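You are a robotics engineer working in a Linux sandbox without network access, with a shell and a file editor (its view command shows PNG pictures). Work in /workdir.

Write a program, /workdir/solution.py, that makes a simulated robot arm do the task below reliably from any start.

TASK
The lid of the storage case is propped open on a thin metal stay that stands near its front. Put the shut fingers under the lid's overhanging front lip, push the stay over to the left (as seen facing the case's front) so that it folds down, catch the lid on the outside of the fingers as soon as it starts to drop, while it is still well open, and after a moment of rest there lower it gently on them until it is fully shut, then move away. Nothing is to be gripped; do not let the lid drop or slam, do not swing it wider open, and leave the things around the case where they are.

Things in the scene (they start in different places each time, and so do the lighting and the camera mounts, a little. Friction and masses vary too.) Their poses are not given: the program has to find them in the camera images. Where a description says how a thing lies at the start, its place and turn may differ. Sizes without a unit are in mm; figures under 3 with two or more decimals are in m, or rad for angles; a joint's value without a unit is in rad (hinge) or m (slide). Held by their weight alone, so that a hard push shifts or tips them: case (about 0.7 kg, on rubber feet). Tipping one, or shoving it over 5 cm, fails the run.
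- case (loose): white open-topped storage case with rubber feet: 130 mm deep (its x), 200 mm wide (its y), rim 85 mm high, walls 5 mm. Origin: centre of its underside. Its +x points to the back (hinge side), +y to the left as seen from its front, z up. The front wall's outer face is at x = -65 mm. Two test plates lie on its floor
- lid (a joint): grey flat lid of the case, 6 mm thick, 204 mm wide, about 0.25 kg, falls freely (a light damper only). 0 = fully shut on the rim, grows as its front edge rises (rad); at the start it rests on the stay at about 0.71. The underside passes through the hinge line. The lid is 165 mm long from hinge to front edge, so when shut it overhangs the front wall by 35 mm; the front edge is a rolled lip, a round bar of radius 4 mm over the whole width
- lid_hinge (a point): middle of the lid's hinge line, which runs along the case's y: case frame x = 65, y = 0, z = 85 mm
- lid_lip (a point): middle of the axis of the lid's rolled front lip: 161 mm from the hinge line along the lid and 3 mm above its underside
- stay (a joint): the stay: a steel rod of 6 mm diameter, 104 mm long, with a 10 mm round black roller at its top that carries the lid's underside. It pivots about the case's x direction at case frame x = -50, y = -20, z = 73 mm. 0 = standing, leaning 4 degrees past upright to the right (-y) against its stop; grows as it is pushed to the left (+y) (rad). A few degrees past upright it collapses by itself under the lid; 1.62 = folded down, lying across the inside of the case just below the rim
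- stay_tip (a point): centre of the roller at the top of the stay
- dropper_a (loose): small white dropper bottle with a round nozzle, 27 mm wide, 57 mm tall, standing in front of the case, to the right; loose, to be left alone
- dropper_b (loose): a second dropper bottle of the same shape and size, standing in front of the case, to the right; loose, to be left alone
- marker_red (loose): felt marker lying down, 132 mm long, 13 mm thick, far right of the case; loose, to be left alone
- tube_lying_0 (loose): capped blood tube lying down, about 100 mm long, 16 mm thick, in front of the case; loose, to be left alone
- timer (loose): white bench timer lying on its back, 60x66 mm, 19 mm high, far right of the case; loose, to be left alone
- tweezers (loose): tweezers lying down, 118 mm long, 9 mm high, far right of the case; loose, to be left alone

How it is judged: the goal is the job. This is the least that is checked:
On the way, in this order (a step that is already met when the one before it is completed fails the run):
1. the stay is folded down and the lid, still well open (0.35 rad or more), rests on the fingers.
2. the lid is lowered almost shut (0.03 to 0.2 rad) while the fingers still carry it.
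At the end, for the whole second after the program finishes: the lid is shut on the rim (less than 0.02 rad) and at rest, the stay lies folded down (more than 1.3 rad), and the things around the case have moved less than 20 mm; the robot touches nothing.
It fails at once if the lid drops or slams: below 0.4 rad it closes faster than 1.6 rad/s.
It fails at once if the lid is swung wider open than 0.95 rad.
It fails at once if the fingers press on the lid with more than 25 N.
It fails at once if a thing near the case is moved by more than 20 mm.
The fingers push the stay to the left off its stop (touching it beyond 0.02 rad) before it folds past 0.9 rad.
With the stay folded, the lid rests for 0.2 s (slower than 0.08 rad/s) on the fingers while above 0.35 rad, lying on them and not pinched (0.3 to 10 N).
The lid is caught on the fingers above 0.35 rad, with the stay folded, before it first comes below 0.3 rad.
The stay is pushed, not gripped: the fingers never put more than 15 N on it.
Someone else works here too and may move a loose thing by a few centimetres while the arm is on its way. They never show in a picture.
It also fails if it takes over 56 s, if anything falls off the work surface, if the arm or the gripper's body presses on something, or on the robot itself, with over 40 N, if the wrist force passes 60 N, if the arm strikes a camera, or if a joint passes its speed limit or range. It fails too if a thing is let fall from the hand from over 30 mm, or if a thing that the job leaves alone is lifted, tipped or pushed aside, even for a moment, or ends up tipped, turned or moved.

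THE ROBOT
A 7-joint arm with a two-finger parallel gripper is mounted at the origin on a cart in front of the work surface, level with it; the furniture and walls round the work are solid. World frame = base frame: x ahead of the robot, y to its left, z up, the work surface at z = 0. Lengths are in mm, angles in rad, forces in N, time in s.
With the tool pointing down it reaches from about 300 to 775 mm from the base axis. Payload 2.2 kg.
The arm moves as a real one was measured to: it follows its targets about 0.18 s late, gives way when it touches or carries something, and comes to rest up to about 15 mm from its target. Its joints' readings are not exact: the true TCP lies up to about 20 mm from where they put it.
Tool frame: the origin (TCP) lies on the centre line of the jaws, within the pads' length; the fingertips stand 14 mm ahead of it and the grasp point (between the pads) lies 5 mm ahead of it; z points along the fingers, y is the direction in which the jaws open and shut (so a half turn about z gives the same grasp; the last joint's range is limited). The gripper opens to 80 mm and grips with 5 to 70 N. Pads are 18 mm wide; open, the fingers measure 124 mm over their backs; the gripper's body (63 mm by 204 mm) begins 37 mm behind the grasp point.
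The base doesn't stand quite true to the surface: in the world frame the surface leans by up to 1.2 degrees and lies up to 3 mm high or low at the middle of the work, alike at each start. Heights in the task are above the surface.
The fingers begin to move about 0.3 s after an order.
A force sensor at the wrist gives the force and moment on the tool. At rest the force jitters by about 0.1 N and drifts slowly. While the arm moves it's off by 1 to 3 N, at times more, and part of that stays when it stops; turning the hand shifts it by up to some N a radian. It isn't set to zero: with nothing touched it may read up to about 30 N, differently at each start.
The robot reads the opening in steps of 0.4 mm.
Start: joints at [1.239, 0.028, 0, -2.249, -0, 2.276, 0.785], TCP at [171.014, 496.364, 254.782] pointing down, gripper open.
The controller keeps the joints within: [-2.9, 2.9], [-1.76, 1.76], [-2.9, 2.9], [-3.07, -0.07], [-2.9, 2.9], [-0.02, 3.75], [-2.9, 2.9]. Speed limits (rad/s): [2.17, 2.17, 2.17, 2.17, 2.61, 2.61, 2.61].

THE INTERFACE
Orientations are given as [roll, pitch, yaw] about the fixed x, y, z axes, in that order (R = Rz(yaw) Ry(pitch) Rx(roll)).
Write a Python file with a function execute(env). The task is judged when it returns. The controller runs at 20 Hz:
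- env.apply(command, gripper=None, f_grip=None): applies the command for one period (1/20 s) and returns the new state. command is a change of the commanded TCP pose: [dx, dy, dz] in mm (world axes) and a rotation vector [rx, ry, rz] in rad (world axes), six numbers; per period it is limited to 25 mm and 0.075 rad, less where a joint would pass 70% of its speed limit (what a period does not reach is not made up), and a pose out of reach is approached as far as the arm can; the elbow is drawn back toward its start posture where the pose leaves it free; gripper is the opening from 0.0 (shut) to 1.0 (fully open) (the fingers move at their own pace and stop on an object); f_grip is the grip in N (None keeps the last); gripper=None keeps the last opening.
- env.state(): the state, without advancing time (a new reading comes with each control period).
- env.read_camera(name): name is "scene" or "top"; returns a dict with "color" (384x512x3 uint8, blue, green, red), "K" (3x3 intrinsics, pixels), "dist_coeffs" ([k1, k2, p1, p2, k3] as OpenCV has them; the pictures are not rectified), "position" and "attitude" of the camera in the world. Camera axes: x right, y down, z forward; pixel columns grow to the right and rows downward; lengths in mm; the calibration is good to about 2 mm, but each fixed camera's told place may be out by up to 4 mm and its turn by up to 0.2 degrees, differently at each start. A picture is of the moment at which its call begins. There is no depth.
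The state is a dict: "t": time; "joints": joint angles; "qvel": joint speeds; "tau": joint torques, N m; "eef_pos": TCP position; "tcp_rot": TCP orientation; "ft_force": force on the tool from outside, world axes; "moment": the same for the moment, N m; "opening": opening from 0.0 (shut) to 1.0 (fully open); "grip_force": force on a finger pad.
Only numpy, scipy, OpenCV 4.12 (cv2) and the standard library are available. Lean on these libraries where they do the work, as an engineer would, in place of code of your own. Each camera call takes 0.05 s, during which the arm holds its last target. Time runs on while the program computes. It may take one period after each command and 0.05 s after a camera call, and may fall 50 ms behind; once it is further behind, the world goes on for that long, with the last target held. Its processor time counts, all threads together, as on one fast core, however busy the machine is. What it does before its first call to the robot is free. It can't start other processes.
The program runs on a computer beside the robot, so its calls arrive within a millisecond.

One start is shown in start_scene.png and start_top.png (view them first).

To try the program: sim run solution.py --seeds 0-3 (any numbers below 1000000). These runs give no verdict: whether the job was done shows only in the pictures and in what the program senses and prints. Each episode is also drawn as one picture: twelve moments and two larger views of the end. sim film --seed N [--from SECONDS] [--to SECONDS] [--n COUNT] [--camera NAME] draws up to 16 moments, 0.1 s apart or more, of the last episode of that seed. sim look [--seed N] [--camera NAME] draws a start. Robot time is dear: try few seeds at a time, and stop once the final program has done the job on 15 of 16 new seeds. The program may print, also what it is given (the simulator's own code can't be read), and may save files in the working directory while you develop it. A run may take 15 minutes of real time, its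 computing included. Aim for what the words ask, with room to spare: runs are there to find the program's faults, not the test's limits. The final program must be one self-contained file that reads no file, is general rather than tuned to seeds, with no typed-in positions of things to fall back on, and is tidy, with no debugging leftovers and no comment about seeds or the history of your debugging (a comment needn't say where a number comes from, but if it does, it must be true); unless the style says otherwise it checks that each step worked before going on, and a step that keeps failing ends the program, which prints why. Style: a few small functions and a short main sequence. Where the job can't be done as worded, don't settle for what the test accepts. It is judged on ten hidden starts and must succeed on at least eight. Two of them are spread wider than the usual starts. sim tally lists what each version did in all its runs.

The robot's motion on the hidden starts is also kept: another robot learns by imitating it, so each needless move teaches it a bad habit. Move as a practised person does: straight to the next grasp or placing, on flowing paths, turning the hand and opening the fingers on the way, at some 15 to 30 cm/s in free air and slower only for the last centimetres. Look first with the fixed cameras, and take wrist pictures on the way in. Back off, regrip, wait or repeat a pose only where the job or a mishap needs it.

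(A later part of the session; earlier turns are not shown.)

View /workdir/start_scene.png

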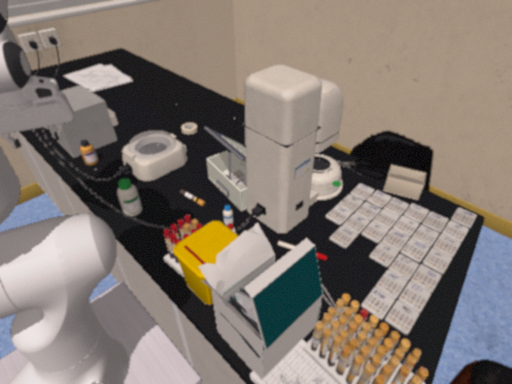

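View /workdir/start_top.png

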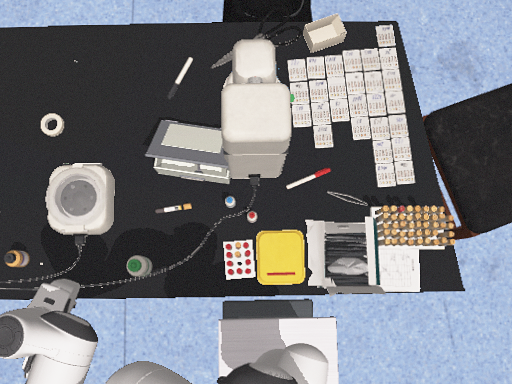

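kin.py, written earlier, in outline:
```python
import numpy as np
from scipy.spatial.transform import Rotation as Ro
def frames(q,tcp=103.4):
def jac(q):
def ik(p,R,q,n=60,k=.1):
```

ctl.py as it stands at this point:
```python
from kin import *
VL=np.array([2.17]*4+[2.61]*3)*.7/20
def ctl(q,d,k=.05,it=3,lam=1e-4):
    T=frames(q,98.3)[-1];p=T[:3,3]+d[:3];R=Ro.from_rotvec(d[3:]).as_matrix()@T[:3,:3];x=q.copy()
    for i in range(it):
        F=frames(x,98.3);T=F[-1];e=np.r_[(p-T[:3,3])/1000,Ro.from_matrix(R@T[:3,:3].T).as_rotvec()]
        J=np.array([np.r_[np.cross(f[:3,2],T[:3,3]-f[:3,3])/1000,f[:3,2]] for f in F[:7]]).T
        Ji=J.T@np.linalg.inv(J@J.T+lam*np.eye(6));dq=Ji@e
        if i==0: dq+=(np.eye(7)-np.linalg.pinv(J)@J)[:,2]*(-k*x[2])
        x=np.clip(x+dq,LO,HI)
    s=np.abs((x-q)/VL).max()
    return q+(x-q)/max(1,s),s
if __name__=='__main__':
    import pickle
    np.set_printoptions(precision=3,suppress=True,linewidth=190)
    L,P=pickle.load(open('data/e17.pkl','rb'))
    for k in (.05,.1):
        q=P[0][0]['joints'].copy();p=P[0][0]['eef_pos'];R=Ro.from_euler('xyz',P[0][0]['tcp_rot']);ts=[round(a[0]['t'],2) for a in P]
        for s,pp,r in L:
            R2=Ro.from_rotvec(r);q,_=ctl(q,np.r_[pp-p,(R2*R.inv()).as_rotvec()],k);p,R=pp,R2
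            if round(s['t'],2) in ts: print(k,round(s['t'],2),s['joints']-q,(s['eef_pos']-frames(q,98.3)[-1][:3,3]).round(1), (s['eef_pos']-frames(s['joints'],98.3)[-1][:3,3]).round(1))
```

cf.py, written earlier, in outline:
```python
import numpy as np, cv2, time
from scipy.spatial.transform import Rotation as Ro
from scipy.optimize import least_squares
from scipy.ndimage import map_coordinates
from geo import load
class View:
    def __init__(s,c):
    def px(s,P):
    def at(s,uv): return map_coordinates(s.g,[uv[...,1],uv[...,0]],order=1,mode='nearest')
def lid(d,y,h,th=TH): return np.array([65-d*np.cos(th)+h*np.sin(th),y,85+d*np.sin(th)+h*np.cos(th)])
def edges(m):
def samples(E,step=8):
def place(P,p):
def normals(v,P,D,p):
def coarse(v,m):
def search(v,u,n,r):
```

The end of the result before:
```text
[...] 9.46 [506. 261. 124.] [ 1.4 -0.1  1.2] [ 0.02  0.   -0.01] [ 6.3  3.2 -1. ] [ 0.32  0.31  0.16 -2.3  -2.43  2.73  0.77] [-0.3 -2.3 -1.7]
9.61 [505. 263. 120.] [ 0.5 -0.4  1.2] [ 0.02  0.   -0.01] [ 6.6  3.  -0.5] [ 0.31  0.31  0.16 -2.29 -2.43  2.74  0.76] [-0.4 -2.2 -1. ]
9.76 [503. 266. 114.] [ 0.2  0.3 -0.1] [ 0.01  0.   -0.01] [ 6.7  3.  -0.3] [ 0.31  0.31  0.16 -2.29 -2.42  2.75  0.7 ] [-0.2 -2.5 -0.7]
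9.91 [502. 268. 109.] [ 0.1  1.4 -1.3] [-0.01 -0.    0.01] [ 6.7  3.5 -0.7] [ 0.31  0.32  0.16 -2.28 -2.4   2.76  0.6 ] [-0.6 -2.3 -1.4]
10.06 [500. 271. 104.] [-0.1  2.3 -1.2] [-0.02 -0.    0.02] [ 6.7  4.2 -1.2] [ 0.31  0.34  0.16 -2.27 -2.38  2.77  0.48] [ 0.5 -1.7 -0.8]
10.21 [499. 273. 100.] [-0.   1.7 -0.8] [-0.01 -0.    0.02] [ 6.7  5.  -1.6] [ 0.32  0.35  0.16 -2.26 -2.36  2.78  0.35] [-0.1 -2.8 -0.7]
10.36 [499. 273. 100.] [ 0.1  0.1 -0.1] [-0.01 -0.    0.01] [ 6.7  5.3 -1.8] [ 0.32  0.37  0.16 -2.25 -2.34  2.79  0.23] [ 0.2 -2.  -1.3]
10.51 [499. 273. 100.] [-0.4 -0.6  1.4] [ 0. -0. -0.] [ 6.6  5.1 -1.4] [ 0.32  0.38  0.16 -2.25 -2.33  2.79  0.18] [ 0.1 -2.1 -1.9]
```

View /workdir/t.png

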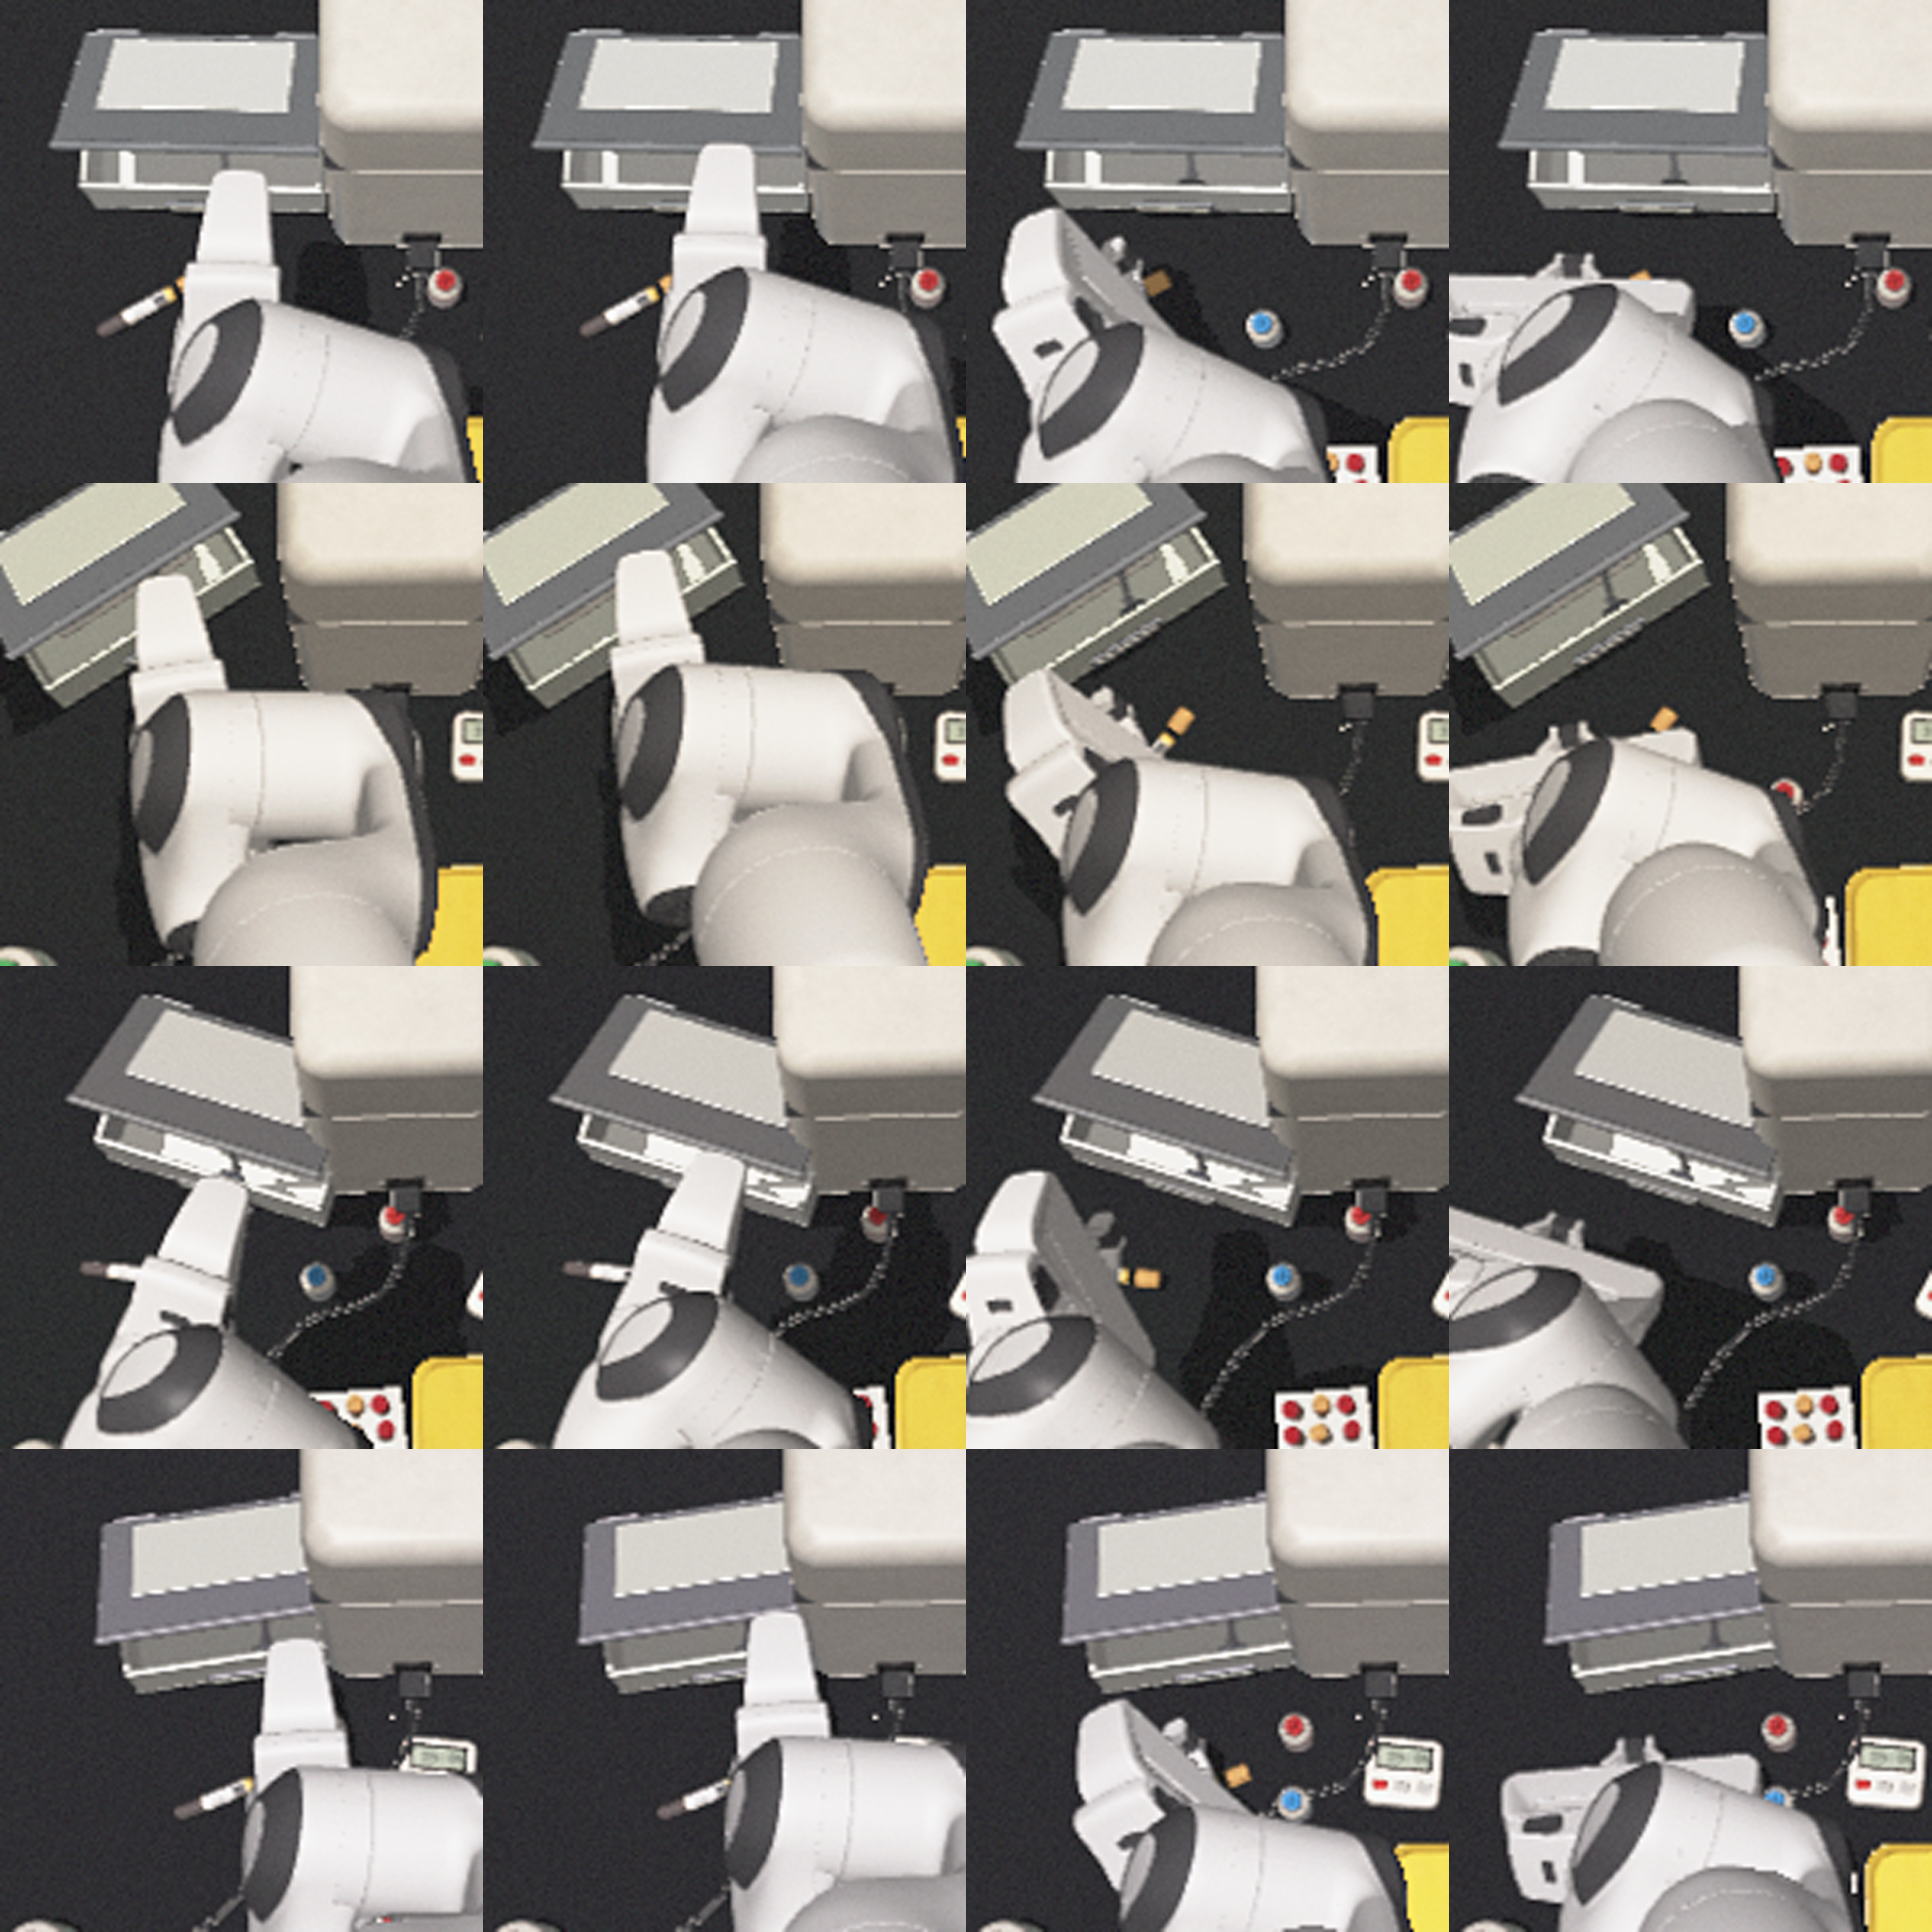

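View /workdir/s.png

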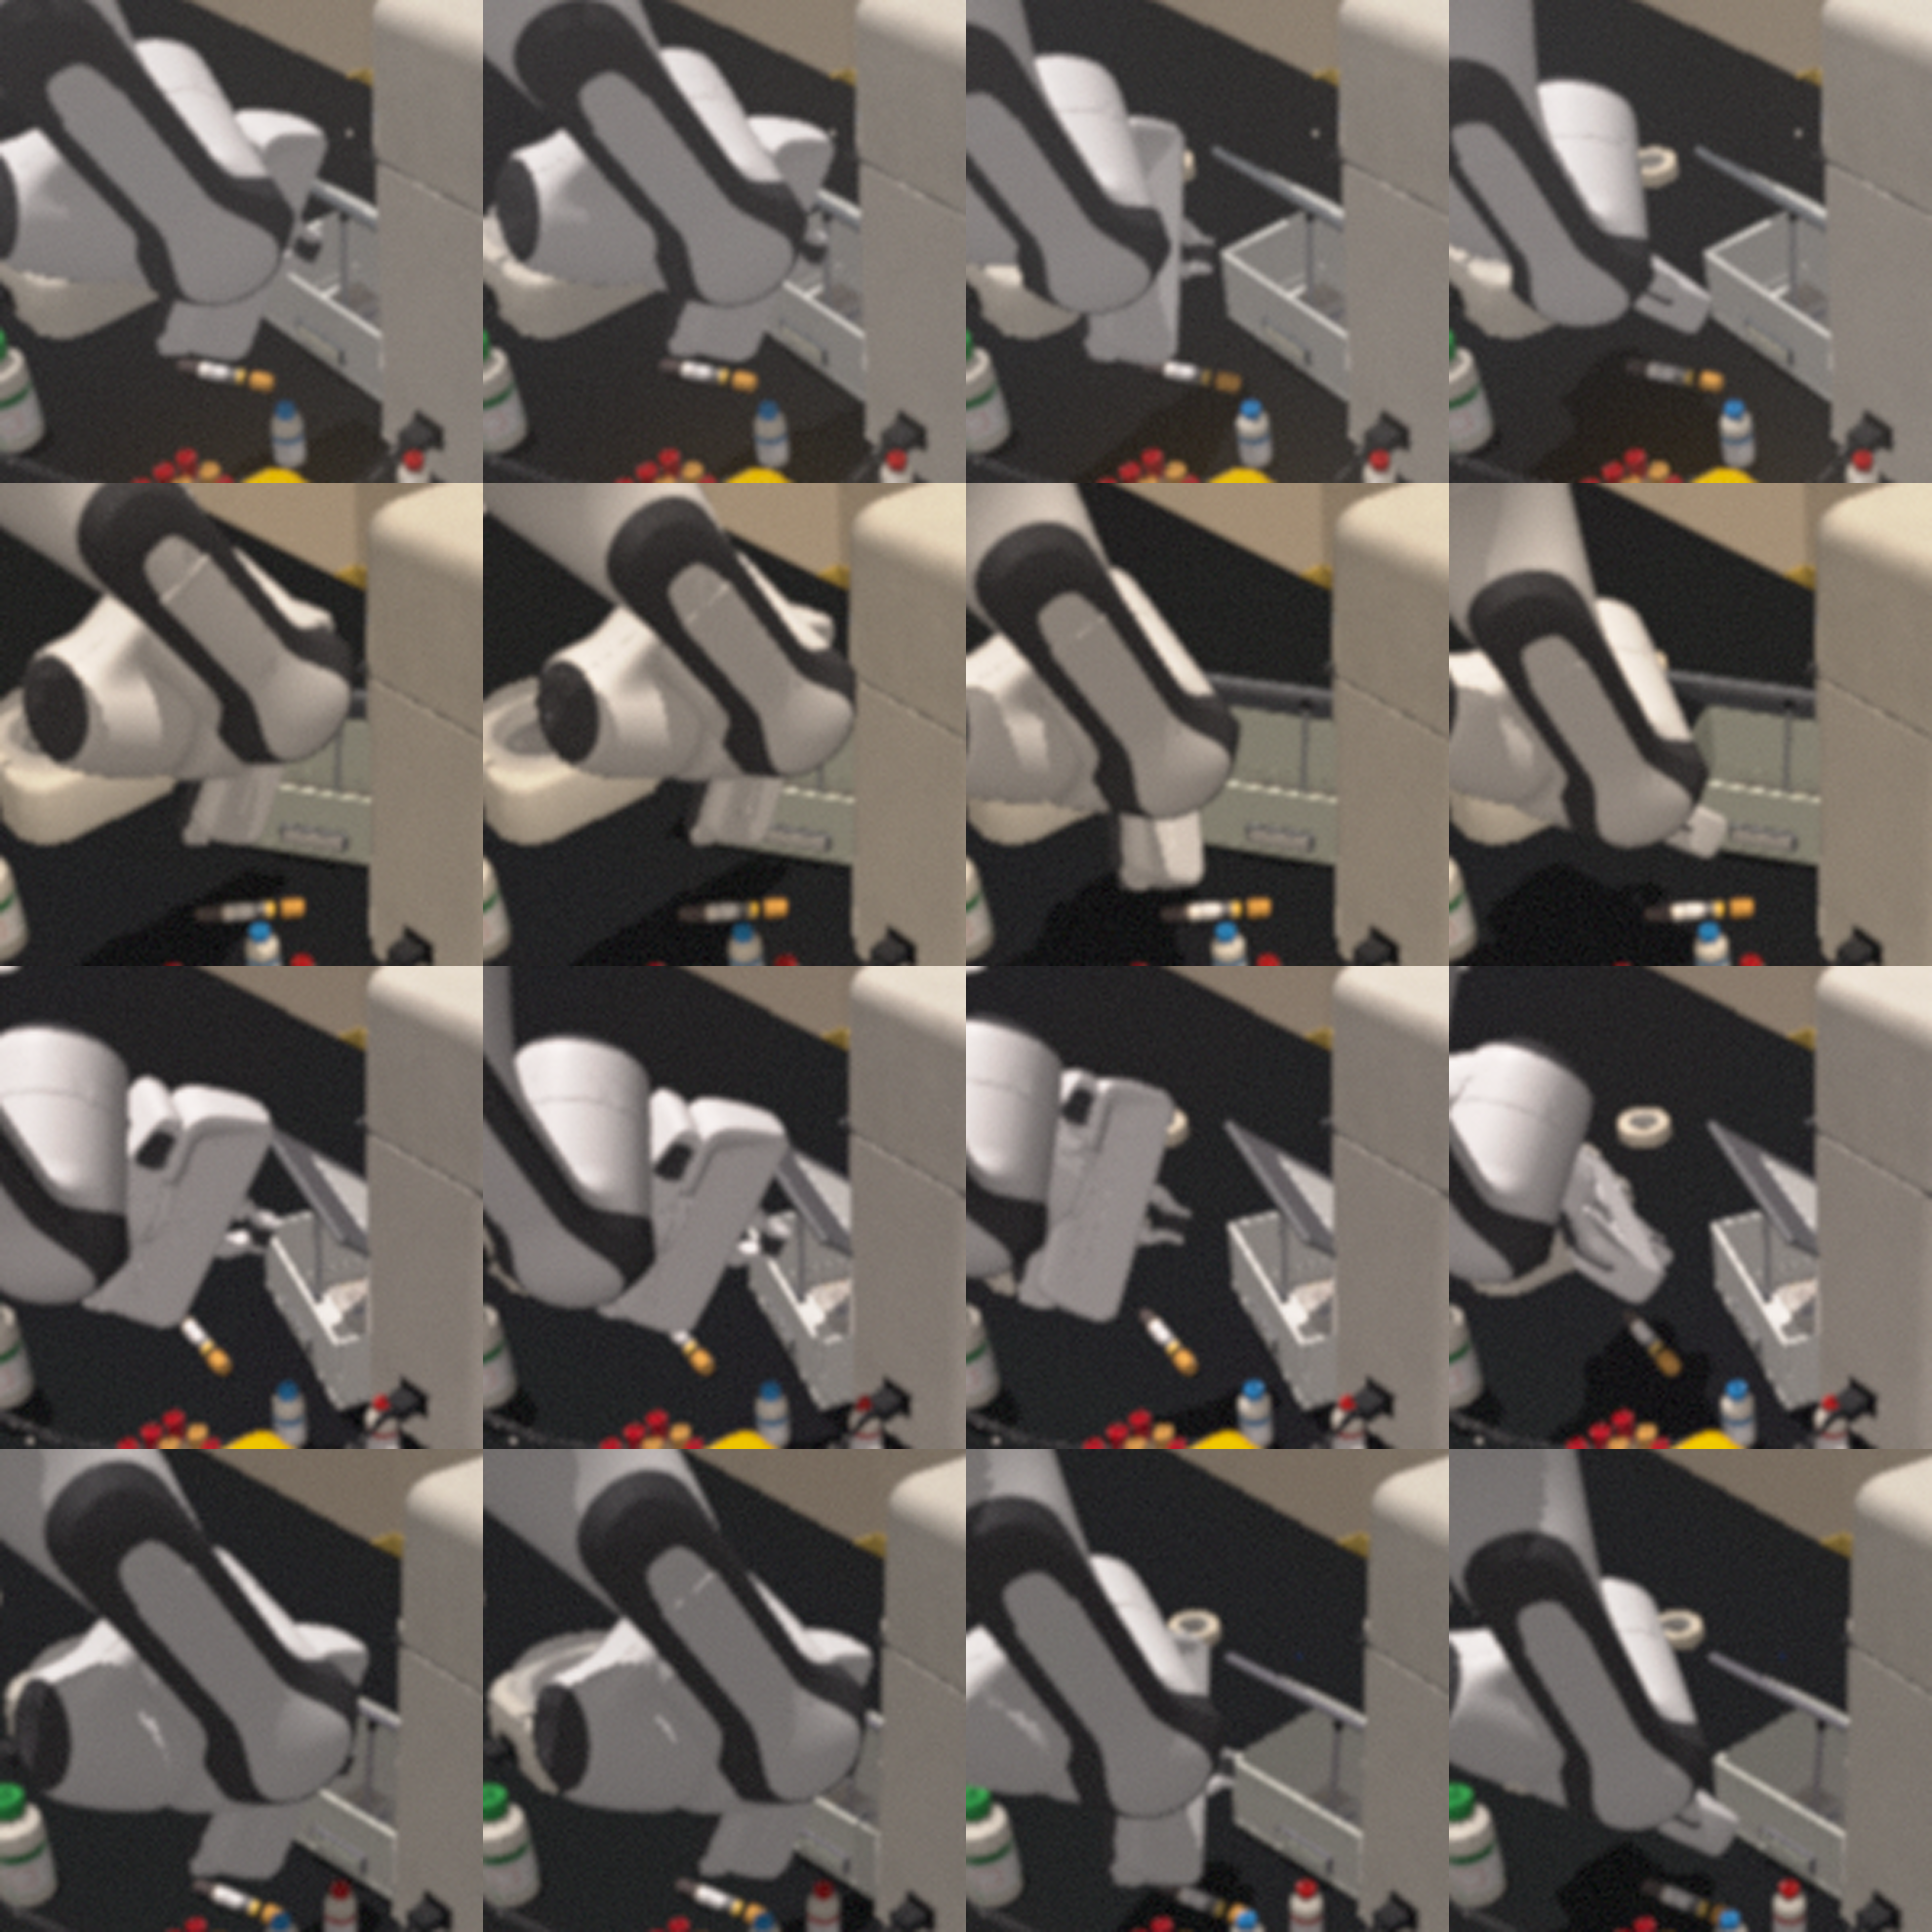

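```bash
cd /workdir; cat > plant.py <<'E'
import pickle,numpy as np
from kin import *
from ctl import ctl
from scipy.optimize import least_squares
np.set_printoptions(precision=3,suppress=True,linewidth=190)
m=[4.97,.647,3.23,3.59,1.23,1.67,1.6]
com=np.array([[3.9,2,-48],[-3,-28.7,3.5],[27.5,39,-66.5],[-53,104,27.5],[-12,41,-38],[60,-14,-10.5],[5,-2,110]])
In=[.01,.012,.025,.02,.025,.004,.006]
def MJ(q):
    F=frames(q,98.3);Z=np.array([f[:3,2] for f in F[:7]]);O=np.array([f[:3,3] for f in F[:7]]);M=np.eye(7)*.1
    for i in range(7):
        c=F[i][:3,:3]@com[i]+O[i];Jv=np.cross(Z,c-O).T/1000;Jw=Z.T.copy();Jv[:,i+1:]=0;Jw[:,i+1:]=0
        M+=m[i]*Jv.T@Jv+In[i]*Jw.T@Jw
    return M,np.vstack([np.cross(Z,F[-1][:3,3]-O).T/1000,Z.T])
KQ=np.array([40,30,50,25,35,25,10.]);DQ=np.array([4,6,5,5,3,2,1.]);KX=np.array([750.]*3+[15.]*3);DX=np.array([37.]*3+[2.]*3)
def data(name):
    L,P=pickle.load(open(name,'rb'));out=[]
    for s,x,e,tr in L:
        R=toolR(*x[3:]);tp=x[:3]-14*R[:,2]+tr[:3];tR=Ro.from_rotvec(tr[3:]).as_matrix()@R
        dx=np.r_[(tp-s['eef_pos'])/1000,(Ro.from_matrix(tR)*Ro.from_euler('xyz',s['tcp_rot']).inv()).as_rotvec()]
        out.append((s['t'],s['joints'],s['qvel'],tp,tR,s['eef_pos'],Ro.from_euler('xyz',s['tcp_rot']).as_matrix()))
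    return out
if __name__=='__main__':
  for k in range(4):
    D=data(f'data/h{k}.pkl');t=np.array([d[0] for d in D]);C=np.array([d[3] for d in D]);X=np.array([d[5] for d in D]);V=np.array([MJ(d[1])[1][:3]@d[2]*1000 for d in D]);A=np.gradient(V,t,axis=0)
    # cmd - x = a v + b acc + B(q) sign(qd)
    Sg=np.array([np.tanh(d[2]/.015) for d in D]);Bs=[]
    for d in D:
        M,J=MJ(d[1]);Bs.append(J[:3]@np.linalg.inv(np.diag(KQ)+J.T@np.diag(KX)@J)*1000)
    Bs=np.array(Bs)*Sg[:,None,:];w=(np.abs(np.array([d[2] for d in D]))[:,[1,3]].min(1)>.03)
    Cp=np.vstack([C[:1],C[:-1]])
    G=np.concatenate([V[...,None],A[...,None],Bs],2)[w].reshape(-1,9);y=(Cp-X)[w].ravel();x=np.linalg.lstsq(G,y,rcond=None)[0]
    print(k,x,np.std(G@x-y),w.sum())
E
python3 plant.py
```

```text
0 [ 0.161  0.017 -1.072  0.414 -1.314  3.368  3.519 -3.04   1.193] 1.9873700229790199 73
1 [ 0.159  0.018 -0.329  1.178 -0.809  3.036  3.533 -1.044  2.035] 2.316564778966919 82
2 [ 0.148  0.017 -0.169  0.549  0.553  3.556  5.266 -3.055 -0.142] 1.7581282970305823 93
3 [ 0.162  0.018 -1.132  0.476 -1.046  3.289  5.085 -3.148  2.036] 2.5858835569869543 82
```

```bash
cd /workdir; cat > plant2.py <<'E'
from plant import *
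import sys
def advance(q,v,qc,par,T,MJq=None):
    M,J=MJq or MJ(q);K=(np.diag(KQ)+J.T@np.diag(KX)@J)*par[7];Dm=(np.diag(DQ)+J.T@np.diag(DX)@J)*par[8];M=M*par[9];dt=.005;f=np.abs(par[:7])
    for i in range(int(round(T/dt))):
        tau=K@(qc(i*dt)-q);w=v
        for _ in range(3): w=np.linalg.solve(M/dt+Dm+np.diag(f/(np.abs(w)+.002)),M@v/dt+tau)
        v=w;q=q+v*dt
    return q,v
def qcmd(D):
    out=[]
    for i,d in enumerate(D):
        q=D[min(i+4,len(D)-1)][1].copy();q3=q[2]+.02*np.tanh(D[min(i+4,len(D)-1)][2][2]/.01)
        for _ in range(5):
            T=frames(q,98.3)[-1];e=np.r_[(d[3]-T[:3,3])/1000,Ro.from_matrix(d[4]@T[:3,:3].T).as_rotvec(),q3-q[2]]
            q=q+np.linalg.solve(np.vstack([MJ(q)[1],np.eye(7)[2]]),e)
        out.append(q)
    return np.array(out)
if __name__=='__main__':
    k=int(sys.argv[1]);D=data(f'data/h{k}.pkl');Q=qcmd(D);t=np.array([d[0] for d in D]);mj=[MJ(d[1]) for d in D]
    tt=np.c_[t,t+.05].ravel()+np.tile([0,-1e-4],len(t));QQ=np.c_[np.vstack([Q[:1],Q[:-1]]),Q].reshape(-1,7)
    def res(par):
        q=D[0][1].copy();v=np.zeros(7);o=[];g=np.arange(0,13,.005);G=np.array([np.interp(g-par[10],tt,QQ[:,j]) for j in range(7)]).T
        for i in range(len(D)-1):
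            q,v=advance(q,v,lambda s:G[int(round((t[i]+s)/.005))],par,t[i+1]-t[i],mj[i]);e=q-D[i+1][1]
            o.append(np.r_[mj[i][1][:3]@e*1000,e*50])
        return np.array(o)
    r=least_squares(lambda p:res(p).ravel(),[1,1,1,1,.7,.5,.3,1,1,1,.01],diff_step=.03,max_nfev=12,loss='soft_l1')
    print(k,r.x,res(r.x).std(0));np.save(f'par{k}.npy',r.x)
E
for k in 0 1 2 3; do OMP_NUM_THREADS=1 python3 plant2.py $k & done; wait
```

```text
2 [0.75  0.414 1.106 1.948 0.749 0.257 0.256 0.766 0.967 0.772 0.083] [0.806 1.225 1.132 0.475 0.121 0.495 0.155 0.731 0.422 0.629]
3 [0.505 0.947 1.06  1.946 0.825 0.258 0.382 0.807 0.882 0.613 0.092] [0.805 1.416 1.858 0.373 0.218 0.354 0.17  0.617 0.601 0.53 ]
1 [0.541 1.166 0.949 1.932 0.718 0.307 0.514 0.824 0.826 0.526 0.099] [0.798 1.138 1.512 0.322 0.156 0.325 0.177 0.549 0.481 0.578]
0 [0.554 0.73  1.027 1.999 0.825 0.245 0.345 0.795 0.902 0.691 0.089] [0.835 1.197 1.464 0.347 0.167 0.379 0.148 0.657 0.441 0.581]
/workdir/plant2.py:7: RuntimeWarning: invalid value encountered in add
  for _ in range(3): w=np.linalg.solve(M/dt+Dm+np.diag(f/(np.abs(w)+.002)),M@v/dt+tau)
```

```bash
cd /workdir; cat > fake.py <<'E'
from plant2 import *
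class Fake:
    def __init__(s,k):
        s.par=np.load(f'par{k}.npy');s.q=Q0.copy();s.v=np.zeros(7);s.t=0;s.H=[s.q.copy()]*5;s.smax=0;s.Q=[]
    def state(s):
        T=frames(s.q,98.3)[-1];return dict(t=s.t,joints=s.q,qvel=s.v,eef_pos=T[:3,3],tcp_rot=Ro.from_matrix(T[:3,:3]).as_euler('xyz'),ft_force=np.zeros(3),opening=0)
    def adv(s,q):
        s.H.append(q);H=np.array(s.H[-5:]);tt=np.arange(-3,2)*.05
        s.q,s.v=advance(s.q,s.v,lambda u:np.array([np.interp(u-s.par[10],tt,h) for h in H.T]),s.par,.05);s.t+=.05;s.Q.append(s.q)
    def apply(s,d,**k):
        q,sp=ctl(s.H[-1],np.array(d),.06);s.smax=max(s.smax,sp);s.adv(q);return s.state()
    def wait(s): s.adv(s.H[-1])
E
cat > tune.py <<'E'
from fake import *
import cf,sys,itertools
from multiprocessing import Pool
def tR(x): return Ro.from_matrix(toolR(*x[3:]))
def ease(u,a=.3):
    v=1/(1-a);f=lambda t:v*(t/2-a/(2*np.pi)*np.sin(np.pi*t/a))
    return f(u) if u<a else 1-f(1-u) if u>1-a else v*(u-a/2)
r=np.radians
def trial(p,k,P,I,Dg,lag,verbose=False):
    env=Fake(k);s=env.state();sent=[s['eef_pos'].copy(),Ro.from_euler('xyz',s['tcp_rot'])]
    t0=s['eef_pos']-[0,0,14];H=[np.r_[-1,t0,-.332,np.pi/2,-np.pi/2],np.r_[0,t0,-.332,np.pi/2,-np.pi/2]];integ=np.zeros(6);last=np.zeros(6);E=[]
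    def step(x):
        st=env.state();t=st['t'];H.append(np.r_[t+.05,x]);A=np.array(H[-12:])
        due=np.array([np.interp(t-lag,A[:,0],c) for c in A.T[1:]]);Rm=Ro.from_euler('xyz',st['tcp_rot'])
        e=np.r_[due[:3]-st['eef_pos']-Rm.apply([0,0,14]),(tR(due)*Rm.inv()).as_rotvec()]
        if np.abs(x-due).max()>1e-3: integ[:]+=I*.05*e
        trim=integ+P*e+Dg*(e-last)/.05;last[:]=e
        R=Ro.from_rotvec(trim[3:])*tR(x);tp=x[:3]+trim[:3]-R.apply([0,0,14])
        env.apply(np.r_[tp-sent[0],(R*sent[1].inv()).as_rotvec()]);sent[:]=tp,R;E.append(e)
    def follow(f,T):
        n=round(T*20);k=len(E)
        for i in range(1,n+1): step(f(ease(i/n)))
        return np.array(E[k:])
    def move(x,T):
        a=H[-1][1:];return follow(lambda u:a+(np.array(x)-a)*u,T)
    tip=cf.place(np.array([-42,-55,150]),p);yaw=min(p[2],np.arctan2(tip[1],tip[0])-.18)
    z=toolR(yaw,r(30),0)[:,2];st=tip-80*z;o=[yaw,r(30),-np.pi/2]
    follow(lambda u:np.r_[(1-u)**2*t0+2*u*(1-u)*(st-60*z)+u*u*st,-.332+(yaw+.332)*u*u,r(30+60*(1-u)**2),-np.pi/2],2.7)
    for _ in range(4): env.wait()
    a=move(np.r_[tip,o],1.3)
    b=move(np.r_[cf.place(np.array([-42,10,150]),p),o],1.5)
    c=move(H[-1][1:],.7)
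    d=move(np.r_[cf.place(np.array([-82,60,60]),p),yaw,r(45),-np.pi],3.2)
    cs=cf.place(np.array([[1,0,0],[0,0,1]]),[0,0,p[2]]).T
    if verbose: print(np.c_[np.array(E)[::2,:3]@cs,np.array(E)[::2,3:]].round(2))
    return [np.abs(w[:,:3]@cs).max() for w in (np.vstack([a[-4:],b[:22]]),c,d[:35],d[35:])]+[env.smax]
PP=np.load('poses.npy')
def job(g): return g,np.array([trial(PP[i],k,*g) for k,i in enumerate((1,7,18,22))])
if __name__=='__main__':
    G=[(0,2.6,0,.2),(0,4,0,.2),(.5,4,0,.2),(.5,4,.08,.2),(1,5,.12,.2),(1,7,.15,.2),(1.5,7,.2,.2),(.7,5,.1,.17),(.7,5,.1,.23),(.7,3,.1,.2),(1,3,.15,.2),(.5,2,.1,.2)]
    for g,o in Pool(4).imap(job,G): print(g,o.mean(0).round(1),o.max(0).round(1))
E
OMP_NUM_THREADS=1 python3 tune.py
```

```text
(0, 2.6, 0, 0.2) [3.8 2.4 4.1 2.8 0.8] [8.8 3.1 6.5 6.  0.9]
(0, 4, 0, 0.2) [4.7 3.1 4.6 1.9 0.8] [7.6 4.2 5.6 2.6 0.9]
(0.5, 4, 0, 0.2) [3.1 1.4 2.9 1.1 0.8] [7.1 1.8 4.1 1.5 0.9]
(0.5, 4, 0.08, 0.2) [5.  4.3 5.7 6.1 0.8] [ 8.1  8.4  8.2 15.7  0.9]
(1, 5, 0.12, 0.2) [51.4 49.6 72.5 61.4  8.9] [ 61.7  59.4 101.4  76.3  14.8]
(1, 7, 0.15, 0.2) [49.2 61.6 75.1 60.3 26.1] [ 63.2 103.8 126.1  82.2  44.3]
(1.5, 7, 0.2, 0.2) [66.6 76.7 95.9 87.6 16.2] [ 90.  102.  111.2 109.2  31.8]
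(0.7, 5, 0.1, 0.17) [37.4 40.2 61.4 68.   4. ] [54.5 55.9 85.9 78.7  6. ]
(0.7, 5, 0.1, 0.23) [36.2 52.6 68.3 64.7  3.3] [ 46.7  76.8 105.7  85.2   4.7]
(0.7, 3, 0.1, 0.2) [39.  39.8 68.4 77.6  3.6] [ 58.2  55.1 101.8  92.4   6.8]
(1, 3, 0.15, 0.2) [ 71.2  76.5 108.1  85.3  14.6] [ 86.6  85.1 122.4 104.3  23.3]
(0.5, 2, 0.1, 0.2) [24.  38.3 57.9 54.4  2.9] [37.9 66.  82.2 81.8  5.6]
```

```bash
cd /workdir; cat > t2.py <<'E'
from tune import *
def job(g): return g,np.array([trial(PP[i],k%4,*g) for k,i in enumerate((1,7,18,22,13,26,0,17))])
G=[(.3,3,0,.2),(.3,4,0,.2),(.5,3,0,.2),(.5,4,0,.2),(.7,3,0,.2),(.7,4,0,.2),(.5,3,0.02,.2),(.5,3,0,.22),(.5,3,0,.24),(.5,3,0,.18),(.7,4,.025,.22),(.5,2,0,.22)]
for g,o in Pool(4).imap(job,G): print(g,o.mean(0).round(1),o.max(0).round(1),o[:,0].round(1))
trial(PP[18],2,.5,4,0,.2,True)
E
OMP_NUM_THREADS=1 python3 t2.py
```

```text
(0.3, 3, 0, 0.2) [2.8 1.7 3.5 2.1 0.8] [7.7 3.  5.2 4.  0.9] [7.7 0.9 1.2 3.  4.9 1.6 1.7 1.4]
(0.3, 4, 0, 0.2) [2.9 1.5 3.3 1.1 0.8] [7.2 2.7 4.2 1.4 0.9] [7.2 1.3 1.4 2.6 5.1 2.2 1.7 1.3]
(0.5, 3, 0, 0.2) [2.7 1.5 3.2 2.  0.8] [7.4 2.5 4.8 3.8 0.9] [7.4 0.9 1.2 2.9 5.  1.5 1.5 1.5]
(0.5, 4, 0, 0.2) [2.8 1.3 3.1 1.1 0.8] [7.1 1.8 4.1 1.5 0.9] [7.1 1.3 1.3 2.7 5.1 1.8 1.4 1.5]
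(0.7, 3, 0, 0.2) [2.9 1.4 3.  1.8 0.8] [7.2 2.2 4.7 3.6 0.9] [7.2 1.4 1.4 3.1 5.1 1.9 1.7 1.8]
(0.7, 4, 0, 0.2) [3.  1.2 3.  1.3 0.9] [6.8 1.4 4.  2.7 0.9] [6.8 1.7 1.6 3.3 4.8 2.2 1.8 2. ]
(0.5, 3, 0.02, 0.2) [2.8 1.5 3.2 1.9 0.8] [7.3 2.5 4.9 3.8 0.9] [7.3 1.  1.2 3.  4.9 1.6 1.6 1.6]
(0.5, 3, 0, 0.22) [2.6 1.4 3.2 2.2 0.8] [7.1 3.2 4.6 4.3 0.9] [7.1 1.7 1.7 2.3 4.2 1.5 1.1 1.2]
(0.5, 3, 0, 0.24) [3.1 1.5 3.1 2.3 0.8] [6.9 3.6 4.7 4.7 0.9] [6.9 2.8 2.9 2.1 3.5 2.5 2.  2.1]
(0.5, 3, 0, 0.18) [3.3 1.4 3.3 1.8 0.8] [7.7 2.4 5.  3.6 0.9] [7.7 1.5 1.6 3.6 5.4 2.2 2.3 2.2]
(0.7, 4, 0.025, 0.22) [2.6 1.2 2.9 1.2 0.8] [6.5 1.6 4.1 2.8 0.9] [6.5 1.5 1.4 2.5 4.6 1.6 1.3 1.3]
(0.5, 2, 0, 0.22) [2.7 2.  2.9 2.5 0.8] [7.3 4.5 4.8 5.4 0.9] [7.3 2.  1.9 2.  3.8 1.8 1.5 1.5]
[[-0.   -0.    0.   -0.   -0.  ]
 [-0.   -0.    0.   -0.   -0.  ]
 [-0.02 -0.01  0.   -0.   -0.  ]
 [ 0.11 -0.02  0.   -0.   -0.  ]
 [-0.15 -0.06  0.   -0.   -0.  ]
 [-2.62  0.24  0.01 -0.   -0.  ]
 [-6.48  1.29  0.02 -0.01 -0.  ]
 [-9.35  2.13  0.03 -0.01  0.  ]
 [-9.49  1.38  0.03 -0.01  0.01]
 [-7.04 -0.56  0.02 -0.    0.02]
 [-3.5  -2.23  0.01  0.    0.02]
 [-0.61 -2.51 -0.    0.01  0.01]
 [ 1.16 -1.59 -0.01  0.01  0.01]
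 [ 2.23 -1.22 -0.02  0.    0.  ]
 [ 3.   -1.75 -0.02  0.   -0.  ]
 [ 4.31 -1.4  -0.01 -0.   -0.01]
 [ 6.41  0.12 -0.01 -0.01 -0.01]
 [ 7.9   0.99 -0.01 -0.01 -0.01]
 [ 7.11 -0.39 -0.01 -0.01 -0.01]
 [ 5.   -2.34 -0.01 -0.   -0.01]
 [ 3.28 -2.44 -0.01 -0.   -0.  ]
 [ 2.59 -0.32 -0.   -0.   -0.  ]
 [ 2.49  2.2   0.   -0.    0.  ]
 [ 2.13  3.17  0.    0.    0.  ]
 [ 1.33  2.18  0.    0.   -0.  ]
 [ 0.42  0.23  0.    0.   -0.  ]
 [-0.18 -1.2   0.    0.01 -0.  ]
 [ 0.24  0.59  0.    0.   -0.  ]
 [ 0.18  0.85  0.    0.   -0.  ]
 [-0.23  0.59 -0.    0.   -0.  ]
 [-0.97  0.22 -0.    0.    0.  ]
 [-0.89 -0.61 -0.    0.    0.  ]
 [ 0.24 -1.71  0.    0.    0.01]
 [ 1.42 -2.32  0.   -0.    0.  ]
 [ 1.41 -1.89  0.01 -0.    0.  ]
 [ 0.51 -0.79  0.   -0.   -0.  ]
 [-0.41  0.37  0.   -0.   -0.  ]
 [-0.7   1.01  0.    0.    0.  ]
 [-0.32  0.89  0.    0.    0.  ]
 [ 0.54  0.22  0.    0.    0.  ]
 [ 0.97 -0.13  0.    0.    0.  ]
 [ 0.6   0.16 -0.    0.    0.  ]
 [-0.14  0.67 -0.    0.   -0.  ]
 [-0.36  0.73 -0.    0.   -0.  ]
 [-0.01  0.33 -0.01  0.   -0.  ]
 [ 0.66 -0.37 -0.01  0.   -0.01]
 [ 1.11 -1.05 -0.01  0.01 -0.01]
 [ 0.96 -1.29 -0.01  0.01 -0.01]
 [ 0.53 -0.89 -0.01  0.01 -0.01]
 [ 0.17 -0.32 -0.01  0.01 -0.01]
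 [-0.07  0.09 -0.    0.   -0.  ]
 [-0.29  0.33  0.   -0.   -0.  ]
 [-0.52  0.44  0.   -0.   -0.  ]
 [-0.69  0.46  0.   -0.   -0.  ]
 [-0.77  0.48 -0.   -0.   -0.  ]
 [-0.83  0.62 -0.   -0.    0.  ]
 [-0.88  0.83 -0.   -0.    0.  ]
 [-0.89  0.93  0.   -0.    0.  ]
 [-0.84  0.81  0.   -0.    0.  ]
 [-0.85  0.68  0.   -0.    0.  ]
 [-0.9   0.7   0.   -0.    0.  ]
 [-0.94  0.79  0.   -0.    0.  ]
 [-0.97  0.85  0.   -0.    0.  ]
 [-1.01  0.88  0.   -0.    0.  ]
 [-1.03  0.87  0.   -0.    0.  ]
 [-1.03  0.82  0.   -0.    0.  ]
 [-1.03  0.66  0.    0.    0.01]
 [-1.02  0.36 -0.    0.    0.01]
 [-0.83  0.14 -0.    0.    0.01]
 [-0.33  0.18 -0.    0.01  0.  ]
 [ 0.39  0.38 -0.    0.01  0.  ]
 [ 1.23  0.42 -0.01  0.01  0.  ]
 [ 2.08  0.01 -0.01  0.    0.  ]
 [ 2.52 -0.88 -0.01  0.    0.  ]
 [ 2.2  -1.69 -0.    0.    0.  ]
 [ 1.39 -1.64 -0.    0.    0.  ]
 [ 0.56 -0.64 -0.   -0.    0.  ]
 [-0.01  0.59  0.   -0.    0.  ]
 [-0.26  1.19  0.   -0.    0.  ]
 [-0.23  0.85  0.    0.    0.  ]
 [-0.03 -0.01  0.    0.    0.  ]
 [ 0.21 -0.69  0.    0.    0.  ]
 [ 0.35 -0.79  0.    0.    0.  ]
 [ 0.32 -0.42  0.   -0.    0.  ]
 [ 0.16  0.02  0.   -0.    0.  ]
 [-0.02  0.21  0.   -0.    0.  ]
 [-0.11  0.12  0.    0.    0.  ]
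 [-0.13 -0.09  0.    0.    0.  ]
 [-0.16 -0.27  0.    0.    0.  ]
 [-0.27 -0.31  0.    0.    0.  ]
 [-0.45 -0.26  0.   -0.    0.  ]
 [-0.64 -0.18  0.   -0.   -0.  ]
 [-0.77 -0.12  0.   -0.   -0.  ]
 [-0.82 -0.09  0.01 -0.   -0.01]]
```

```bash
cd /workdir; python3 - <<'E'
s=open('tune.py').read()
s=s.replace("def trial(p,k,P,I,Dg,lag,verbose=False):","def trial(p,k,P,I,Dg,lag,B=0,W=1,Z=0,verbose=False):")
s=s.replace("E=[]\n","E=[];fr=[0.]\n    arm=lambda x:x[:3]-219*toolR(*x[3:])[:,2]-[0,0,333]\n")
s=s.replace("        R=Ro.from_rotvec(trim[3:])","        w=arm(x);n=np.linalg.norm(w);fr[0]=np.clip(fr[0]+(n-np.linalg.norm(arm(H[-2][1:])))/W,-1,1);trim[:3]+=fr[0]*(B*w/n+[0,0,Z])\n        R=Ro.from_rotvec(trim[3:])")
open('tune.py','w').write(s)
E
cat > t2.py <<'E'
from tune import *
def job(g): return g,np.array([trial(PP[i],k%4,*g) for k,i in enumerate((1,7,18,22,13,26,0,17))])
G=[(.5,3.5,0,.21,B,W,Z) for B in (5,8) for W in (1,3) for Z in (0,-3)]
for g,o in Pool(4).imap(job,G): print(g,o.mean(0).round(1),o.max(0).round(1),o[:,0].round(1))
E
OMP_NUM_THREADS=1 python3 t2.py
```

```text
(0.5, 3.5, 0, 0.21, 5, 1, 0) [2.3 1.4 3.2 1.7 0.8] [4.7 2.5 4.6 4.  0.9] [3.2 0.9 1.1 2.6 4.7 2.5 2.3 1. ]
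(0.5, 3.5, 0, 0.21, 5, 1, -3) [2.4 1.4 3.2 1.7 0.8] [4.7 2.5 4.6 4.  0.9] [3.5 0.8 1.1 2.5 4.7 2.9 2.6 1.3]
(0.5, 3.5, 0, 0.21, 5, 3, 0) [2.3 1.4 3.2 1.5 0.8] [5.  2.2 4.5 2.9 0.9] [5.  1.  1.1 2.8 4.8 1.  1.2 1.3]
(0.5, 3.5, 0, 0.21, 5, 3, -3) [2.4 1.4 3.2 1.5 0.8] [5.3 2.3 4.6 3.  0.9] [5.3 1.3 1.1 2.7 4.7 1.2 1.2 1.5]
(0.5, 3.5, 0, 0.21, 8, 1, 0) [2.3 1.4 3.2 2.  0.8] [4.6 2.7 4.6 6.3 0.9] [1.8 0.9 1.1 2.6 4.6 3.1 2.8 1.4]
(0.5, 3.5, 0, 0.21, 8, 1, -3) [2.6 1.4 3.2 2.  0.8] [4.5 2.7 4.6 6.3 0.9] [4.  0.9 1.1 2.5 4.5 3.4 3.  1.7]
(0.5, 3.5, 0, 0.21, 8, 3, 0) [2.3 1.5 3.2 1.5 0.8] [4.8 2.3 4.6 3.1 0.9] [3.8 1.9 1.1 2.9 4.8 1.1 1.3 1.7]
(0.5, 3.5, 0, 0.21, 8, 3, -3) [2.4 1.5 3.2 1.5 0.8] [4.7 2.4 4.7 3.2 0.9] [4.2 1.8 1.1 2.8 4.7 1.3 1.2 1.9]
```

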